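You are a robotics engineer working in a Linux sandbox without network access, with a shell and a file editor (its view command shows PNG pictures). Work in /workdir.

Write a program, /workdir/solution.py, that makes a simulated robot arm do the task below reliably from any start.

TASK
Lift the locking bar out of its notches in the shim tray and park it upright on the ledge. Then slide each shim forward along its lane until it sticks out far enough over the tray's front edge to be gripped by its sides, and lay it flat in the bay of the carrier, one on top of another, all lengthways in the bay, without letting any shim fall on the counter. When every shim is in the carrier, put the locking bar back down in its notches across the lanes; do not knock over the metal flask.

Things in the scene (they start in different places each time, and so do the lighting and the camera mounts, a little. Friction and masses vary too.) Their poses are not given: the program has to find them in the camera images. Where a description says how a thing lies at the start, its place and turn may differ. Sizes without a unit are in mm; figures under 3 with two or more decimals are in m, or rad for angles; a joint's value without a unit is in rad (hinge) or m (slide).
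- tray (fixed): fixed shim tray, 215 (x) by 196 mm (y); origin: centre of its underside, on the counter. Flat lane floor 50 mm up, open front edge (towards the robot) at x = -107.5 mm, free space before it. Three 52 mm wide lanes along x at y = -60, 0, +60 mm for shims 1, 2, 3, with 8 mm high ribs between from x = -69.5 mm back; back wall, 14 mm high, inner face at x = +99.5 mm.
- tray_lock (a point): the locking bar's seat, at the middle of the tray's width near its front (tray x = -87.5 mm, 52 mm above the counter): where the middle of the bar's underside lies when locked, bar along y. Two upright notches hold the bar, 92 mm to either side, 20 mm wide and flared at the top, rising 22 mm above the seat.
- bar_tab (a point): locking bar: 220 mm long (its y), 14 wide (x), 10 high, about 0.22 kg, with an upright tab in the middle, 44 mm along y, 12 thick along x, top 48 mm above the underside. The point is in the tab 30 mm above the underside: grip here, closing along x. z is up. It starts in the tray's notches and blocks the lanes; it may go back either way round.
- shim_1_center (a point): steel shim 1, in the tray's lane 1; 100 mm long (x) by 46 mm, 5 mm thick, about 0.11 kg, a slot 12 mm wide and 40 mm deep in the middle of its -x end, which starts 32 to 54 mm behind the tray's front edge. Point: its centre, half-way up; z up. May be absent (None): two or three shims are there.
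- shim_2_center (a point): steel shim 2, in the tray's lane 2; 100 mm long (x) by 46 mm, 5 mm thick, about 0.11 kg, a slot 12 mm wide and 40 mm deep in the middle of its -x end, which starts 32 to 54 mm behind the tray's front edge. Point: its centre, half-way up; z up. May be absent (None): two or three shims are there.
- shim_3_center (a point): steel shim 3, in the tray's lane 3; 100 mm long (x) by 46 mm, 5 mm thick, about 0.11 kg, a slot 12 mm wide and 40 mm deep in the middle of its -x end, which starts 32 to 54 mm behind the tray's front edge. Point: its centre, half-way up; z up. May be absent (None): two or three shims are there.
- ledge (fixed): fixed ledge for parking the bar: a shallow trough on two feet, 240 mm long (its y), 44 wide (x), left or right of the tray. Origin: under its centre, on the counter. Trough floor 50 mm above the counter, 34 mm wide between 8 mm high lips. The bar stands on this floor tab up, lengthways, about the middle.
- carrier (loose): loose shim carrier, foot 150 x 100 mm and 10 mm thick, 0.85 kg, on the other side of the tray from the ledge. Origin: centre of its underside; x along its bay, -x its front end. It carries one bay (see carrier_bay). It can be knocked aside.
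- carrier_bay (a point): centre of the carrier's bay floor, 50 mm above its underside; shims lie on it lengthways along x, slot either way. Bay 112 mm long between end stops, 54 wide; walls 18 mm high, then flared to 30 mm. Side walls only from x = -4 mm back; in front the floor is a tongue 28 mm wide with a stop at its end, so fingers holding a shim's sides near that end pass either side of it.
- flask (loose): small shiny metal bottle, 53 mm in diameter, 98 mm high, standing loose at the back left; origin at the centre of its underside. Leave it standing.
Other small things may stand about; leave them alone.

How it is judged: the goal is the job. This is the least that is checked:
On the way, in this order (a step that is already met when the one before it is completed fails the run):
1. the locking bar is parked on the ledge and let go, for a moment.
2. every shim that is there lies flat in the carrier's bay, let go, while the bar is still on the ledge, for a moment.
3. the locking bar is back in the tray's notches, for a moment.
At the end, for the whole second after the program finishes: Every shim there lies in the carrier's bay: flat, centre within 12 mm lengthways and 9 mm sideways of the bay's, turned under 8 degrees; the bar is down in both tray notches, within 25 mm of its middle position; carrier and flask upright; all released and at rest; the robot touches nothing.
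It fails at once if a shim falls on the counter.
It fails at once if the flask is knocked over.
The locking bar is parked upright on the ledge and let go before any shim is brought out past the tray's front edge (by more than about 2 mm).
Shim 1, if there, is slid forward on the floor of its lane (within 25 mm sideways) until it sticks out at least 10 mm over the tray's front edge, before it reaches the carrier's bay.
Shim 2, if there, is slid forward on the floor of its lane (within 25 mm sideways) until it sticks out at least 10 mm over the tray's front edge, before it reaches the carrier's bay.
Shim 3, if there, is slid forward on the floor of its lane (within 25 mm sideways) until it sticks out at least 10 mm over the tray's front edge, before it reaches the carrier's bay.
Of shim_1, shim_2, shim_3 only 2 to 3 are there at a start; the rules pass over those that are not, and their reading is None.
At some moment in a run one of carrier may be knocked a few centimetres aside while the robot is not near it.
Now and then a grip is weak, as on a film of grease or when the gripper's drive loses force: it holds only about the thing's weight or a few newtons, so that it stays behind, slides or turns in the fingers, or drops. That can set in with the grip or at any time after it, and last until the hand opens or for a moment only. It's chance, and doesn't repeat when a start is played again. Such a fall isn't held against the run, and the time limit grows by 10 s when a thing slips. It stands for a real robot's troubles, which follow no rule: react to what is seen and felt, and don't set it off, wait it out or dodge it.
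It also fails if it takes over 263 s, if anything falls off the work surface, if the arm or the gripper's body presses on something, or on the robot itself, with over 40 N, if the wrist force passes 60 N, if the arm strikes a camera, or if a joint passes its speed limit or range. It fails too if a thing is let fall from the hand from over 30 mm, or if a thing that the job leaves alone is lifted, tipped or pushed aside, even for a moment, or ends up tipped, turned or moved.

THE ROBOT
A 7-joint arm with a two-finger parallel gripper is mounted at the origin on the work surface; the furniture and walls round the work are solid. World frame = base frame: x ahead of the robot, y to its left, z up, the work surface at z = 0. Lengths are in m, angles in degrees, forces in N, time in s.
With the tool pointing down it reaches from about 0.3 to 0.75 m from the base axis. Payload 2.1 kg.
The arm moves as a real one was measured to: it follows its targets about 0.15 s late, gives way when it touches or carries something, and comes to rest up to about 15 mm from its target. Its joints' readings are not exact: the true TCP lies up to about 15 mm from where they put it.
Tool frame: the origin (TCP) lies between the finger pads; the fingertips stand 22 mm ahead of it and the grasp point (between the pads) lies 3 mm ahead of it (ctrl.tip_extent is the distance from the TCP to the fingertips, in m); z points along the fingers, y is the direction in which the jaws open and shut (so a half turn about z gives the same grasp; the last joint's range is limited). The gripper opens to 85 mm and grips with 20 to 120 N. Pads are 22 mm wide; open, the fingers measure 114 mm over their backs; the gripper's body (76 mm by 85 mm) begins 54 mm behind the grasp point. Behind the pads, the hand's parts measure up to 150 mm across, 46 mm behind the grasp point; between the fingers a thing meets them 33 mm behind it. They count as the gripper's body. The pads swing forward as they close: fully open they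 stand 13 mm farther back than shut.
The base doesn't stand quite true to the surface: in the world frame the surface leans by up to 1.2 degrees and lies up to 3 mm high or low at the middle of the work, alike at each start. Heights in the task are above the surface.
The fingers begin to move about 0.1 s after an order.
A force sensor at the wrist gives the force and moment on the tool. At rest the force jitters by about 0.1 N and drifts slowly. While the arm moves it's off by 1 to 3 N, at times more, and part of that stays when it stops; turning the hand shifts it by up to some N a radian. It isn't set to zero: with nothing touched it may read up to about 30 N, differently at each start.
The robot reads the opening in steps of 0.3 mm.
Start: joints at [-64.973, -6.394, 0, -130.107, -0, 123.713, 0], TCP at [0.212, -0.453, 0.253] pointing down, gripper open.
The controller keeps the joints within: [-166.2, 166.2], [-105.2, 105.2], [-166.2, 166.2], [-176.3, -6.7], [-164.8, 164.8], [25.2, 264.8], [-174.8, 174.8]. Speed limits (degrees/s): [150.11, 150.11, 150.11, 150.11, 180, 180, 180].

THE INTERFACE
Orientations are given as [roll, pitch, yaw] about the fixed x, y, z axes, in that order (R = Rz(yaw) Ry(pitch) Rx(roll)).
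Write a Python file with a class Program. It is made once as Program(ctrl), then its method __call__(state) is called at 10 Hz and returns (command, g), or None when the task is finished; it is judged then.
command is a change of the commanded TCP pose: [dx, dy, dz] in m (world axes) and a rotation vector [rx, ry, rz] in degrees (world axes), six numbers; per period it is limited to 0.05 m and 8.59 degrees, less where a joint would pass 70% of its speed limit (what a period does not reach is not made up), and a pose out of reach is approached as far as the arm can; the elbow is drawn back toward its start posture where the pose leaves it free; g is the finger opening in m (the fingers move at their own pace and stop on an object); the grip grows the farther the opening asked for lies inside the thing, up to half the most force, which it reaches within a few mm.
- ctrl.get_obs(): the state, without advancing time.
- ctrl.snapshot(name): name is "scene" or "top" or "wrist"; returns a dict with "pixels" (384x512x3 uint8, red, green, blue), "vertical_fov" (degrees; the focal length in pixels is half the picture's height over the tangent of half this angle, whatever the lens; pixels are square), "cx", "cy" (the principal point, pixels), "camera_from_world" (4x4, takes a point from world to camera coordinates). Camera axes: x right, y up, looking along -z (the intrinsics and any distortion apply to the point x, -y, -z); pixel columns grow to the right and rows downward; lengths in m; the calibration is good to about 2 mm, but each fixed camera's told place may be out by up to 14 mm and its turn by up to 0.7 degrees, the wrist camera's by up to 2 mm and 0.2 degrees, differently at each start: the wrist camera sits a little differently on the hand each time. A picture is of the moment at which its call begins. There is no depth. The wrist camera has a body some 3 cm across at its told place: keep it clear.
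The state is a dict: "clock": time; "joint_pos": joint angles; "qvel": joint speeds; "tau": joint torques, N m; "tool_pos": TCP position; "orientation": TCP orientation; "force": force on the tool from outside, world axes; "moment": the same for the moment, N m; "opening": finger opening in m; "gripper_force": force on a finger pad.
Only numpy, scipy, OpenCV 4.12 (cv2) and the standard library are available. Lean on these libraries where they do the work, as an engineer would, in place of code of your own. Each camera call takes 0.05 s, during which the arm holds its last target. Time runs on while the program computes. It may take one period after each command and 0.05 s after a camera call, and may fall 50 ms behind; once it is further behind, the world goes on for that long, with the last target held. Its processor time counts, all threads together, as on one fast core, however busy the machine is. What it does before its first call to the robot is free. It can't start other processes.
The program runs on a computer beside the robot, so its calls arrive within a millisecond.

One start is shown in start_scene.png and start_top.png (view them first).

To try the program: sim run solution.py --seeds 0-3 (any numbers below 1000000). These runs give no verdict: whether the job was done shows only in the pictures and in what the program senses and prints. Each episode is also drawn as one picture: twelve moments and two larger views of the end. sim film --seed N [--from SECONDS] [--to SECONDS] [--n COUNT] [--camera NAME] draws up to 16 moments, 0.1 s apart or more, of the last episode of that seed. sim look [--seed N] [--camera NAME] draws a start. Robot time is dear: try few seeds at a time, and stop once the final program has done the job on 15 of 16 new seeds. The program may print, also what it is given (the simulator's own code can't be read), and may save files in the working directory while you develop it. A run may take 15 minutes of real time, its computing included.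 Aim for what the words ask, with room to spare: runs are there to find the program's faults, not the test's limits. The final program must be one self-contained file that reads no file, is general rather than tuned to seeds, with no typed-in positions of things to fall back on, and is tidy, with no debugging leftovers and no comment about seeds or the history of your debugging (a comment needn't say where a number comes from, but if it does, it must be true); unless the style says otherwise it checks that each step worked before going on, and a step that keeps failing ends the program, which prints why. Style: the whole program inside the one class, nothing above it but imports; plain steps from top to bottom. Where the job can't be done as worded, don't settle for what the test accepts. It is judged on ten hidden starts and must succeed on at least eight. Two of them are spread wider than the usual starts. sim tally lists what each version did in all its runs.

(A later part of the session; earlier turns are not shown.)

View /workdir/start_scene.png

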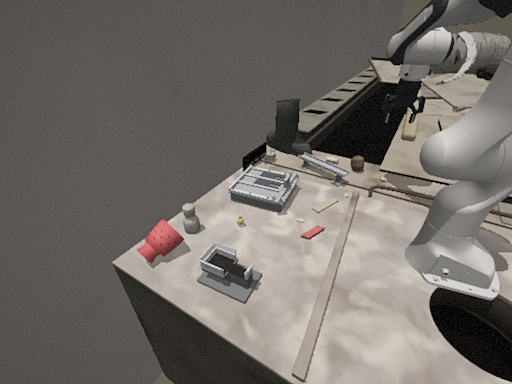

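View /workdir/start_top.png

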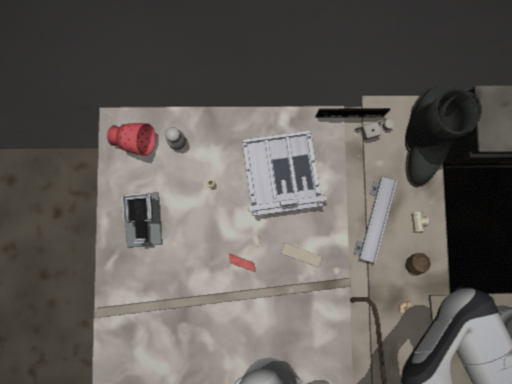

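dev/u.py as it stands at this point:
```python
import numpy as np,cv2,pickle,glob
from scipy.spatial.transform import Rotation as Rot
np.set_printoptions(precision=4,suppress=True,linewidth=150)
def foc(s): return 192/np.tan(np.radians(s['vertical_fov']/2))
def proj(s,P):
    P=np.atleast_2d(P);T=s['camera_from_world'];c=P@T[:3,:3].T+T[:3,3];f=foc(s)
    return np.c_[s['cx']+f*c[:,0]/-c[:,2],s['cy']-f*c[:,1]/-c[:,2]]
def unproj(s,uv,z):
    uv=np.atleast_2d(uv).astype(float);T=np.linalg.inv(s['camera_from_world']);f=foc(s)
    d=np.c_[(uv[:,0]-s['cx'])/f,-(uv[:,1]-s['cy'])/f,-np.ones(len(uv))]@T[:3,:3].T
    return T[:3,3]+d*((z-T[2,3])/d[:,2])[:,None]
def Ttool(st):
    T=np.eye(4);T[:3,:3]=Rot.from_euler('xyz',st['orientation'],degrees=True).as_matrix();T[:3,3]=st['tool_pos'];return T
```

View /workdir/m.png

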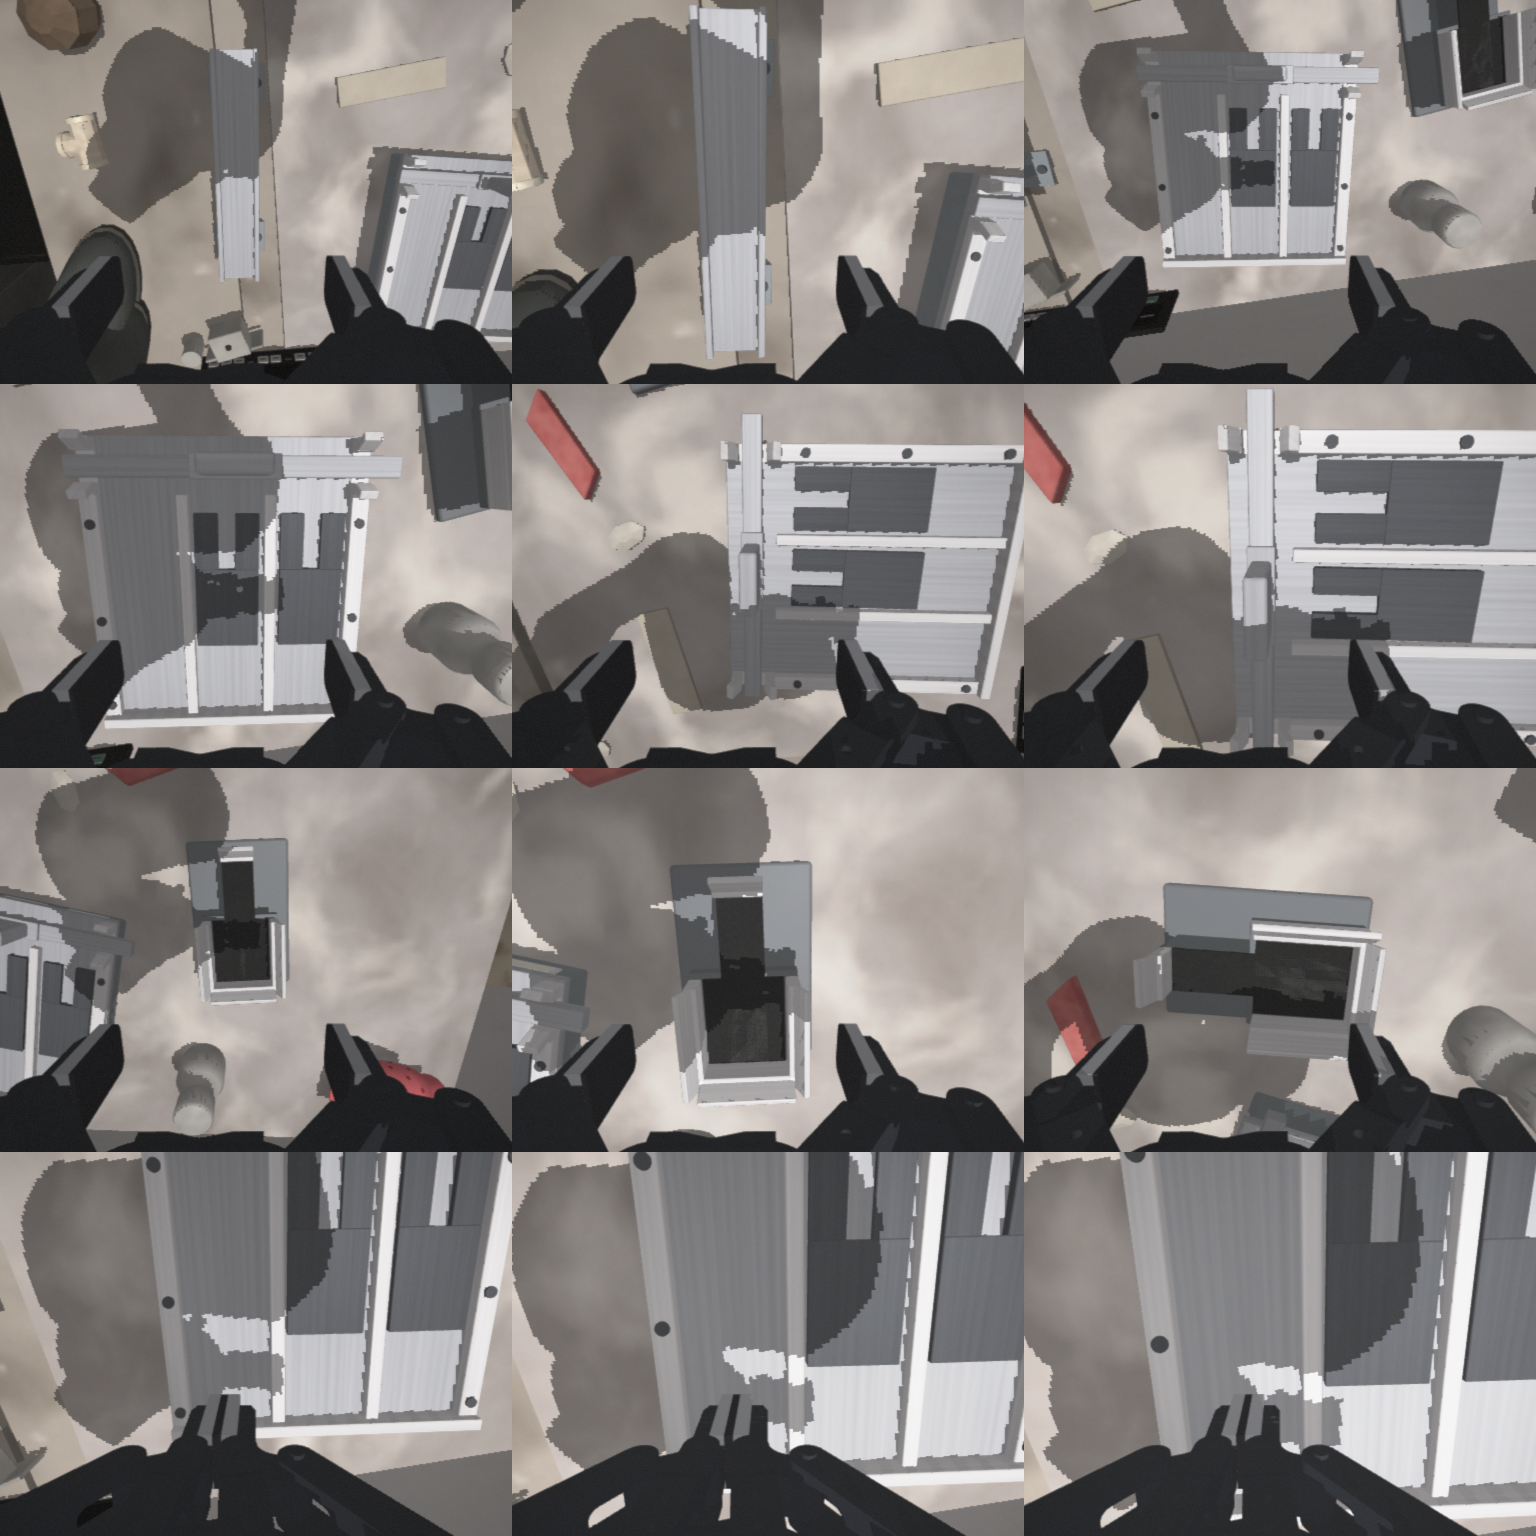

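```bash
cd /workdir/dev; python3 -c "
from u import *
log,sn=pickle.load(open('../data/ex1.pkl','rb'))
for s in sn[::3]: print((np.linalg.inv(Ttool(s[1]))@np.linalg.inv(s[2]['camera_from_world']))[:3].ravel())
def z(i,x,y,w=256,h=192,k=3): return cv2.resize(sn[i][2]['pixels'][y:y+h,x:x+w,::-1],None,fx=k,fy=k,interpolation=cv2.INTER_CUBIC)
cv2.imwrite('../m.png',np.vstack([np.hstack([z(3,170,20),z(5,150,0)]),np.hstack([z(5,150,130),z(8,110,100)]),np.hstack([z(7,120,70),z(1,120,0)])]))
"
```

View /workdir/m.png

```text
[ 0.0008 -0.9579 -0.287  -0.0731 -1.     -0.0008  0.     -0.0149 -0.0003  0.287  -0.9579 -0.12  ]
[ 0.0008 -0.9579 -0.287  -0.0731 -1.     -0.0008  0.     -0.0149 -0.0002  0.287  -0.9579 -0.12  ]
[ 0.0008 -0.9579 -0.287  -0.0731 -1.     -0.0008  0.     -0.0149 -0.0003  0.287  -0.9579 -0.12  ]
[ 0.0008 -0.9579 -0.287  -0.0731 -1.     -0.0008  0.     -0.0149 -0.0002  0.287  -0.9579 -0.12  ]
```

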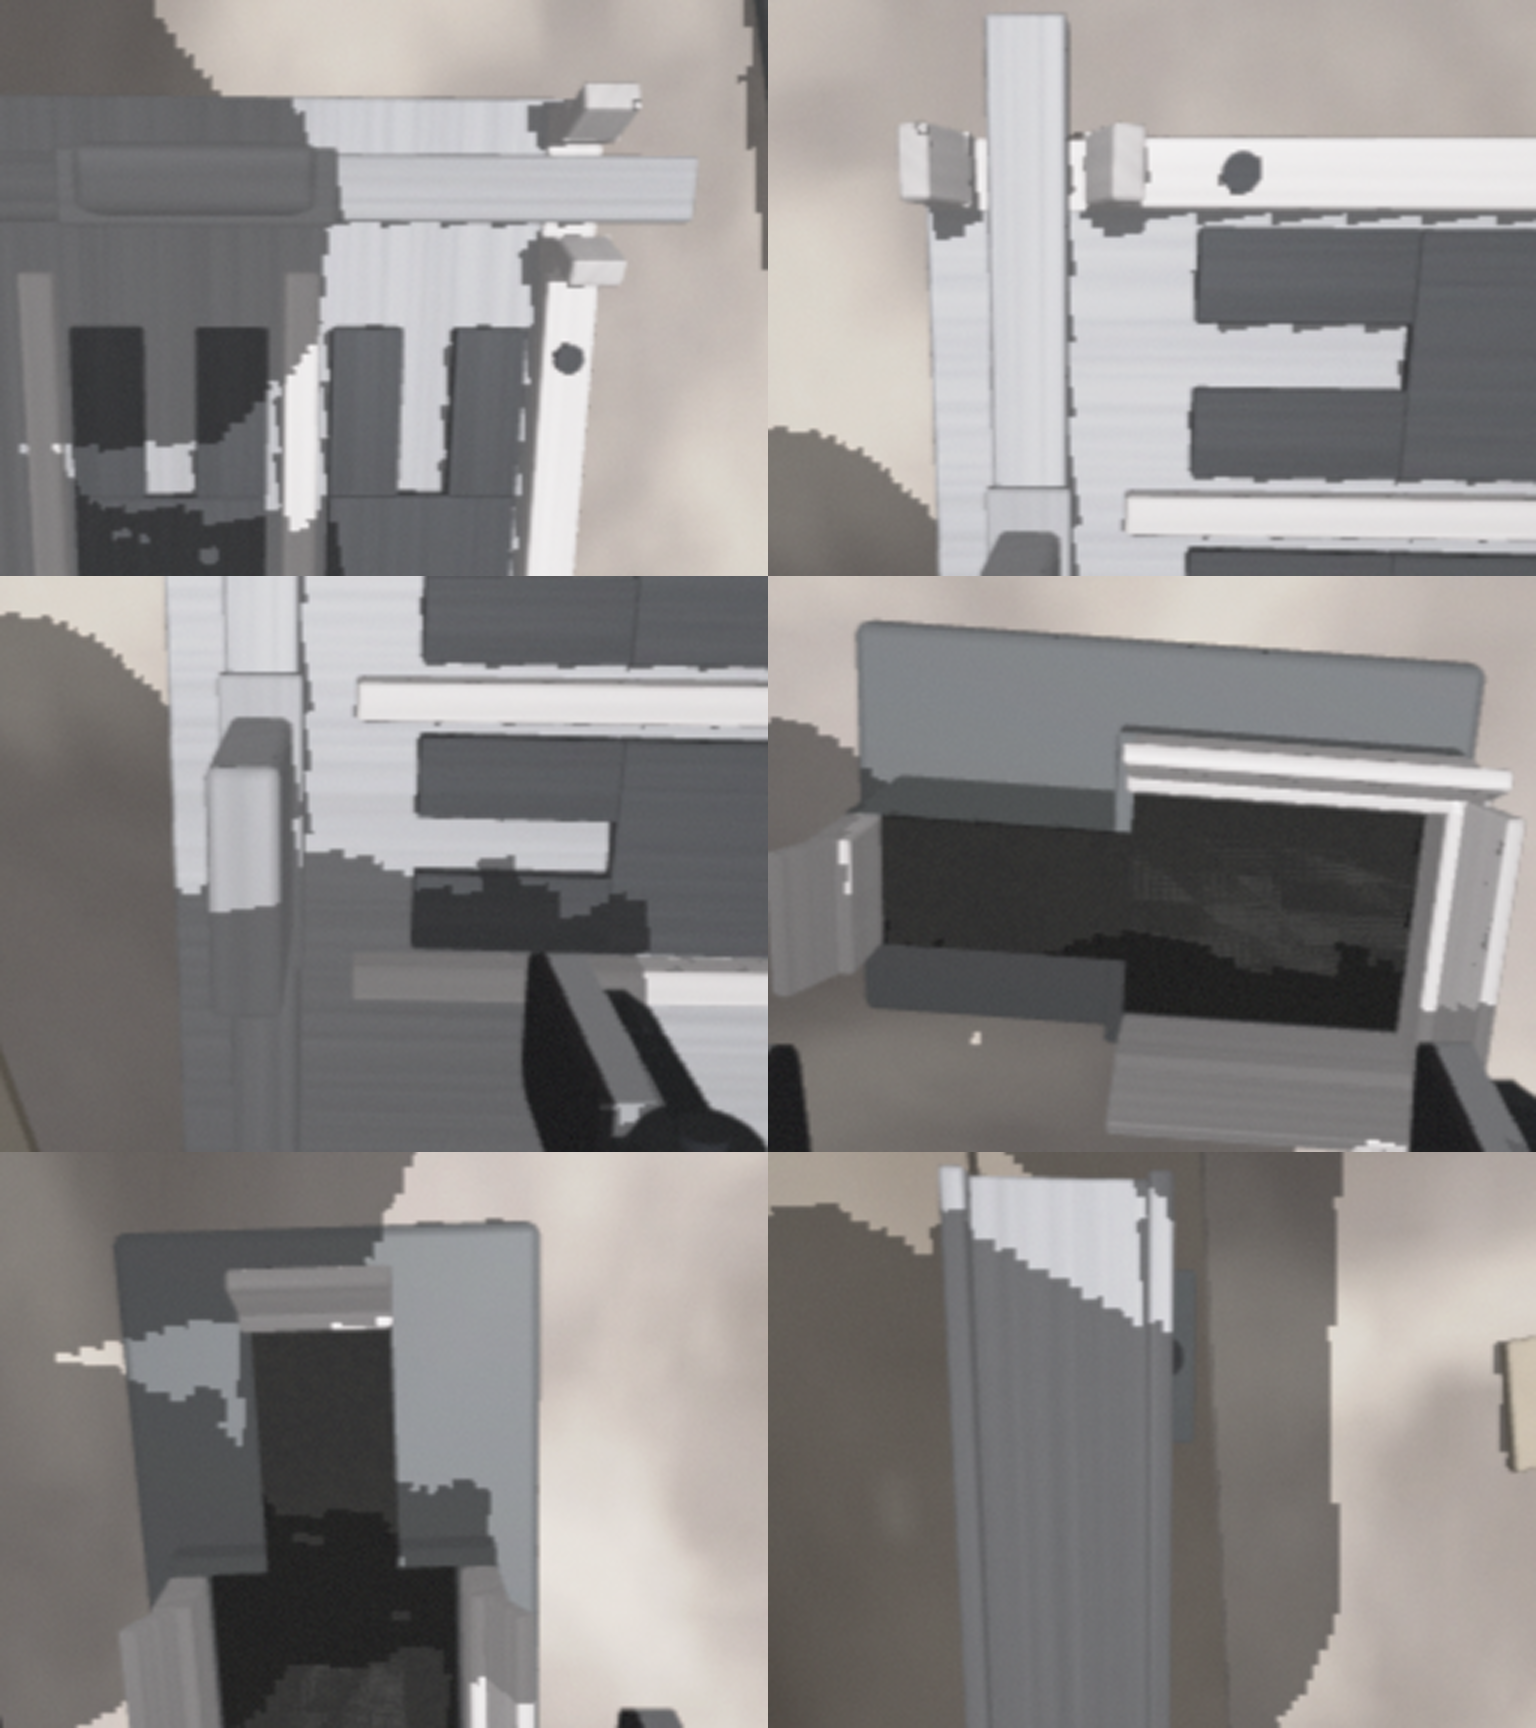

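```bash
cd /workdir/dev; cat > vis.py <<'E'
import cv2
import numpy as np
from scipy.spatial.transform import Rotation


class Program:
    # ------------------------------------------------------------------ geometry
    @staticmethod
    def frame(x=0.0, y=0.0, z=0.0, yaw=0.0, pitch=0.0, roll=0.0):
        """4x4 pose from a position in m and angles in degrees."""
        pose = np.eye(4)
        pose[:3, :3] = Rotation.from_euler("xyz", [roll, pitch, yaw], degrees=True).as_matrix()
        pose[:3, 3] = x, y, z
        return pose

    @staticmethod
    def apply(pose, points):
        return np.asarray(points) @ pose[:3, :3].T + pose[:3, 3]

    @staticmethod
    def heading(pose):
        return np.degrees(np.arctan2(pose[1, 0], pose[0, 0]))

    # ------------------------------------------------------------------ edge models
    @staticmethod
    def edges(corners, z, shade, z_facing=None, closed=True, step=4.0):
        """Samples of an anticlockwise outline given in mm, one row each: point, outward normal,
        shade (+1 lighter inside, -1 darker, 0 either) and the height at which the edge shows
        when the camera is on its outer side."""
        corners = np.array(corners + corners[:1] if closed else corners, float)
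        rows = []
        for a, b in zip(corners, corners[1:]):
            length = np.linalg.norm(b - a)
            count = max(2, round(length / step))
            for u in (np.arange(count) + 0.5) / count:
                x, y = a + u * (b - a)
                rows.append([x / 1e3, y / 1e3, z / 1e3, (b - a)[1] / length, (a - b)[0] / length, 0,
                             shade, (z if z_facing is None else z_facing) / 1e3])
        return np.array(rows)

    @staticmethod
    def rectangle(x0, x1, y0, y1):
        return [(x0, y0), (x1, y0), (x1, y1), (x0, y1)]

    def build_models(self):
        edges, rectangle = self.edges, self.rectangle
        ribs = [edges([(99.5, y1), (-69.5, y1), (-69.5, y0), (99.5, y0)], 58, 1, closed=False, step=6)
                for y0, y1 in ((-98, -86), (-34, -26), (26, 34), (86, 98))]
        self.tray_model = dict(height=0.058, solids=[], edges=np.vstack(ribs + [
            edges(rectangle(99.5, 107.5, -98, 98), 64, 1),
            edges([(-107.5, 84), (-107.5, -84)], 50, 1, closed=False, step=2)]))
        self.ledge_model = dict(height=0.055, solids=[], edges=np.vstack([
            edges([(22, -120), (22, 120)], 58, 1, 46, closed=False),
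            edges([(-22, 120), (-22, -120)], 58, 1, 46, closed=False),
            edges([(22, 120), (-22, 120)], 50, 1, closed=False, step=1.5),
            edges([(-22, -120), (22, -120)], 50, 1, closed=False, step=1.5)]))
        walls = [edges([(-4, -27), (56, -27), (56, 27), (-4, 27)], 50, -1, 68, closed=False, step=2),
                 edges([(-56, 14), (-56, -14)], 50, -1, 68, closed=False, step=1.5),
                 edges(rectangle(-75, 75, -50, 50), 10, 0, 0)]
        tongue = [edges([(-56, -14), (-4, -14), (-4, -27)], 50, -1, closed=False, step=2),
                  edges([(-4, 27), (-4, 14), (-56, 14)], 50, -1, closed=False, step=2)]
        solids = [(-4, 66, -38, 38, 11, 49), (-66, -4, -13, 13, 11, 49)]
        self.carrier_model = dict(height=0.05, solids=solids, edges=np.vstack(walls + tongue))
        self.shim_model = dict(height=0.0, solids=[], edges=edges(
            [(-50, -23), (50, -23), (50, 23), (-50, 23), (-50, 6), (-10, 6), (-10, -6), (-50, -6)],
            2.5, -1, -2.5, step=2.5))

    # ------------------------------------------------------------------ vision
    def make_view(self, shot, hand=None):
        """A picture with its camera. The logarithm gives an edge the same contrast in shadow as
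        in light, and blue sets steel off best against the counter."""
        to_camera = np.diag([1.0, -1, -1, 1]) @ shot["camera_from_world"]
        focal = shot["pixels"].shape[0] / 2 / np.tan(np.radians(shot["vertical_fov"] / 2))
        lens = np.array([[focal, 0, shot["cx"]], [0, focal, shot["cy"]], [0, 0, 1]])
        image = np.log(cv2.GaussianBlur(shot["pixels"][..., 2].astype(np.float32), (0, 0), 0.7) + 8)
        return dict(matrix=lens @ to_camera[:3], eye=np.linalg.inv(to_camera)[:3, 3], image=image,
                    pixels=shot["pixels"], hand=hand)

    @staticmethod
    def project(view, points):
        homogeneous = points @ view["matrix"][:, :3].T + view["matrix"][:, 3]
        return homogeneous[..., :2] / homogeneous[..., 2:]

    @staticmethod
    def pick(image, pixels):
        pixels = pixels.astype(np.float32)
        return cv2.remap(image, pixels[..., 0], pixels[..., 1], cv2.INTER_LINEAR,
                         borderMode=cv2.BORDER_REPLICATE)

    def hidden(self, points, eye, pose, boxes):
        """Which points lie behind one of the boxes (mm, in the frame of pose), seen from eye."""
        inverse = np.linalg.inv(pose)
        points, eye = self.apply(inverse, points), self.apply(inverse, eye)
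        blocked = np.zeros(len(points), bool)
        for box in boxes:
            cuts = (np.reshape(box, (3, 2)) / 1e3 - eye[:, None]) / (points - eye + 1e-9)[..., None]
            enter, leave = cuts.min(2).max(1), cuts.max(2).min(1)
            blocked |= (enter < leave) & (enter < 1) & (leave > 0)
        return blocked

    def visible_edges(self, model, pose, view):
        """World points, outward normals and shades of the model's edges that the view can show."""
        rows = model["edges"]
        local = rows[:, :3].copy()
        facing = np.sum((self.apply(np.linalg.inv(pose), view["eye"]) - local) * rows[:, 3:6], 1) > 0
        local[facing, 2] = rows[facing, 7]
        points = self.apply(pose, local)
        keep = ~self.hidden(points, view["eye"], pose, model["solids"])
        if view["hand"]:
            keep &= ~self.hidden(points, view["eye"], *view["hand"])
        pixels = self.project(view, points)
        keep &= np.all((pixels > 4) & (pixels < np.array(view["image"].shape[::-1]) - 5), 1)
        return points[keep], rows[keep, 3:6] @ pose[:3, :3].T, rows[keep, 6]

    def search(self, model, view, around, reach, turns, lifts=(0.0,), cell=0.0025, count=1):
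        """The best few poses within reach (x, y) of a pose: the picture is warped onto a level
        plane and its edge directions are correlated with the model's, for each turn and lift."""
        radius = int(1.15 * np.abs(model["edges"][:, :2]).max(0).dot([1, 1]) * 0.75 / cell) + 12
        half = (np.array(reach) / cell).astype(int)
        found = []
        for lift in lifts:
            centre = around[:3, 3] + [0, 0, lift + model["height"]]
            grid = np.stack(np.meshgrid(*[np.arange(-h - radius, h + radius + 1) * cell for h in half], [0.0]), -1)
            plan = self.pick(view["image"], self.project(view, centre + grid[:, :, 0]))
            plan = cv2.GaussianBlur(plan, (0, 0), 0.8)
            gx, gy = cv2.Sobel(plan, -1, 1, 0) / 8, cv2.Sobel(plan, -1, 0, 1) / 8
            size = np.hypot(gx, gy) + 1e-6
            weight, cos, sin = size / (size + 0.04), gx / size, gy / size
            field = cv2.merge([weight * cos, weight * sin, weight * (cos * cos - sin * sin), weight * 2 * cos * sin])
            for turn in turns:
                pose = self.frame(z=lift) @ around @ self.frame(yaw=turn)
                points, normals, shades = self.visible_edges(model, pose, view)
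                rays = points - view["eye"]
                flat = view["eye"] + rays * (centre[2] - view["eye"][2]) / rays[:, 2:] - centre
                col, row = np.clip(np.round(flat[:, :2] / cell).astype(int) + radius, 0, 2 * radius).T
                nx, ny = normals[:, 0], normals[:, 1]
                template = np.zeros((2 * radius + 1, 2 * radius + 1, 4), np.float32)
                np.add.at(template, (row, col), np.c_[-shades * nx, -shades * ny, (nx * nx - ny * ny) / 2, nx * ny])
                scores = cv2.matchTemplate(field, template, cv2.TM_CCORR) / max(len(points), 1)
                _, best, _, place = cv2.minMaxLoc(scores)
                found.append((best, self.frame(*(np.array(place) - half) * cell) @ pose))
        found.sort(key=lambda item: -item[0])
        distinct = []
        for _, pose in found:
            if all(np.linalg.norm(pose[:3, 3] - other[:3, 3]) > 0.02 or pose[:3, 0] @ other[:3, 0] < 0.95
                   for other in distinct):
                distinct.append(pose)
        return distinct[:count]

    def refine(self, model, view, pose, slack):
        """Pulls the model's edges onto the picture's by robust least squares. slack is how far
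        the pose may be out in x, y, z (m) and about x, y, z (rad) of its own frame.
        Returns the pose and the share of the model's visible edges that were found."""
        moved, share = np.zeros(6), 0.0
        for span in (4.0, 3.0, 2.0, 1.5, 1.2, 1.2):
            points, normals, shades = self.visible_edges(model, pose, view)
            if len(points) < 20:
                return pose, 0.0
            pixels = self.project(view, points)
            along = self.project(view, points + 1e-3 * np.cross(pose[:3, 2], normals)) - pixels
            across = along[:, ::-1] * [1, -1] / np.linalg.norm(along, axis=1, keepdims=True)
            across *= np.sign(np.sum(across * (self.project(view, points + 1e-3 * normals) - pixels), 1))[:, None]
            offsets = np.arange(-6, 6.01, 0.25)
            profile = self.pick(view["image"], pixels[:, None] + offsets[:, None] * across[:, None])
            fall, offsets = profile[:, :-4] - profile[:, 4:], offsets[2:-2]
            fall = np.where(shades[:, None] == 0, np.abs(fall), fall * shades[:, None])
            peaks = (fall >= np.roll(fall, 1, 1)) & (fall >= np.roll(fall, -1, 1)) & (fall > 0.015)
            merit = peaks * fall / (np.abs(fall) + 0.05) * np.exp(-0.5 * (offsets / span) ** 2)
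            miss, weight = offsets[merit.argmax(1)], merit.max(1)
            arms = points - pose[:3, 3]
            motions = [np.broadcast_to(a, arms.shape) for a in pose[:3, :3].T] + [np.cross(a, arms) for a in pose[:3, :3].T]
            jacobian = np.stack([np.sum((self.project(view, points + 1e-4 * m) - pixels) * across, 1) / 1e-4
                                 for m in motions], 1)
            prior, change = np.diag(4 / np.square(slack)), np.zeros(6)
            for _ in range(4):
                robust = weight / (1 + (2.5 * (miss - jacobian @ change) / span) ** 2)
                change = np.linalg.solve(jacobian.T @ (jacobian * robust[:, None]) + prior,
                                         jacobian.T @ (robust * miss) - prior @ moved)
            moved += change
            pose = pose @ self.frame(*change[:3], *np.degrees(change[:2:-1]))
            share = np.mean((weight > 0.2) & (np.abs(miss - jacobian @ change) < 1.2))
        return pose, share
E
cat > tv.py <<'E'
from u import *
import time
from vis import Program
P=Program();P.build_models()
def draw(im,model,pose,v,k,col=(0,0,255)):
    pts,_,_=P.visible_edges(model,pose,v)
    for u in (P.project(v,pts)+.5)*k-.5: cv2.circle(im,tuple(np.round(u).astype(int)),1,col,-1)
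def big(v,k): return cv2.resize(v['pixels'][...,::-1],None,fx=k,fy=k,interpolation=cv2.INTER_CUBIC)
def desc(T): return np.r_[T[:3,3]*1e3,Rot.from_matrix(T[:3,:3]).as_euler('xyz',degrees=True)].round(1)
if __name__=='__main__':
  d=pickle.load(open(glob.glob('../data/start*')[0],'rb'))
  out=[]
  for i in [1,3,4]+list(range(5,22)):
    s=dict(d['top']); 
    if i<21: s['pixels']=cv2.imread(f'../pics/look_{i}.png')[...,::-1]
    v=P.make_view(s);im=big(v,1);t=time.time();txt=''
    for m,turns in((P.tray_model,range(-42,43,3)),(P.ledge_model,range(0,180,3)),(P.carrier_model,range(0,360,8))):
        c=P.search(m,v,P.frame(.52,0,0),(.28,.55),turns,cell=.003,count=4)
        r=[P.refine(m,v,p,[.01,.01,.001,.001,.001,.1]) for p in c]
        b=max(r,key=lambda x:x[1]);txt+=str(desc(b[0])[[0,1,5]])+str(np.round([x[1] for x in r],2))
        draw(im,m,b[0],v,1)
    print(i,txt,round(time.time()-t,2));out.append(im[60:330,80:470])
  cv2.imwrite('../m.png',np.vstack([np.hstack(out[i*4:i*4+4]) for i in range(5)]))
E
OMP_NUM_THREADS=1 python3 tv.py
```

View /workdir/m.png

```text
1 [629.8  70.3   8.6][0.94 0.28 0.24 0.38][ 506.4 -283.7   98.3][0.97 0.6  0.6  0.44][556.8 255.3  19.9][0.92 0.64 0.55 0.42] 2.43
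3 [609.2  -4.3  -5.3][0.94 0.39 0.33 0.6 ][ 499.5 -273.1  106. ][0.97 0.62 0.62 0.57][511.  245.1 -33.7][0.79 0.51 0.47 0.47] 2.4
4 [599.3 -17.7   2.2][0.92 0.28 0.34 0.23][ 492.2 -275.9   93.4][0.97 0.61 0.47 0.61][426.7 379.1  15.7][0.8  0.41 0.39 0.42] 2.45
5 [575.7  70.8  -0.6][0.77 0.37 0.37 0.36][ 445.6 -265.6   82.4][0.99 0.6  0.59 0.54][359.7 376.9  -2.9][0.81 0.49 0.45 0.46] 2.44
6 [611.7  58.7  -1.7][0.66 0.27 0.28 0.27][ 504.4 -276.3  105.6][0.92 0.63 0.39 0.42][542.4 256.8  -3.9][0.79 0.49 0.5  0.44] 2.43
7 [639.2 -26.3   3.7][0.75 0.32 0.3  0.36][ 487.2 -256.4   97.7][0.98 0.61 0.61 0.54][470.8 258.2 -17.1][0.88 0.56 0.45 0.44] 2.44
8 [646.1  67.6   0.9][0.92 0.32 0.32 0.39][ 512.9 -243.7   74.9][0.97 0.58 0.59 0.52][526.8 400.9  -0.1][0.88 0.61 0.54 0.41] 2.46
9 [596.7  70.8   6.3][0.78 0.44 0.34 0.31][ 479.  -278.1   80.7][0.99 0.61 0.48 0.61][514.1 260.9 -12.9][0.79 0.55 0.56 0.69] 2.35
10 [607.9  42.   -0.6][0.84 0.38 0.36 0.3 ][ 480.9 -281.5   77.7][1.   0.63 0.63 0.35][403.2 218.9  13.7][0.74 0.54 0.36 0.61] 2.08
11 [611.   44.5   3.6][0.77 0.27 0.25 0.3 ][ 490.2 -265.4   80.9][0.76 0.61 0.54 0.58][363.2 351.6  11.3][0.82 0.53 0.46 0.34] 2.02
12 [573.1  47.2   3.5][0.95 0.33 0.24 0.33][ 451.4 -287.1   93.7][1.   0.63 0.54 0.63][448.5 411.6   9.5][0.76 0.58 0.45 0.41] 2.12
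13 [597.6  63.6  -6.5][0.66 0.49 0.23 0.32][ 480.9 -250.7  103.3][0.94 0.61 0.61 0.34][451.6 423.9   6.8][0.76 0.61 0.65 0.35] 2.44
14 [635.   32.1   2. ][0.94 0.28 0.28 0.41][ 512.1 -296.5   84.3][0.94 0.61 0.57 0.61][486.7 253.8  -7.1][0.89 0.42 0.5  0.4 ] 2.32
15 [585.8  28.9   4.7][0.84 0.3  0.31 0.33][ 494.7 -307.9   76.3][0.96 0.58 0.46 0.52][391.6 253.5   6.1][0.85 0.51 0.54 0.47] 2.41
16 [629.9  15.8   3.3][0.84 0.24 0.25 0.27][ 472.1 -288.3   84.3][0.99 0.63 0.62 0.56][422.4 284.1   9.1][0.86 0.49 0.53 0.45] 2.34
17 [610.4  27.6  -7.1][0.85 0.38 0.6  0.27][ 473.  -303.9  105.4][0.96 0.6  0.6  0.53][407.5 187.3 -28.5][0.81 0.56 0.57 0.55] 2.43
18 [623.4  23.3   2.1][0.9  0.65 0.3  0.28][ 486.7 -295.5   88.9][0.99 0.61 0.61 0.34][563.2 332.9 -17.1][0.85 0.52 0.41 0.44] 2.35
19 [604.1  26.1  -6.3][0.65 0.22 0.3  0.33][ 479.2 -286.3   77.7][0.98 0.63 0.51 0.62][553.8 236.   -8.4][0.76 0.53 0.42 0.48] 2.4
20 [586.3  34.   -4.8][0.71 0.4  0.24 0.31][ 509.5 -282.7   96.6][0.99 0.61 0.69 0.61][438.2 399.2  12.2][0.84 0.58 0.44 0.44] 2.48
21 [609.3 -23.2  -8.8][0.93 0.64 0.34 0.32][ 494.2 -277.9   85.4][1.   0.61 0.61 0.37][512.  200.9   6.2][0.85 0.56 0.44 0.43] 2.46
```

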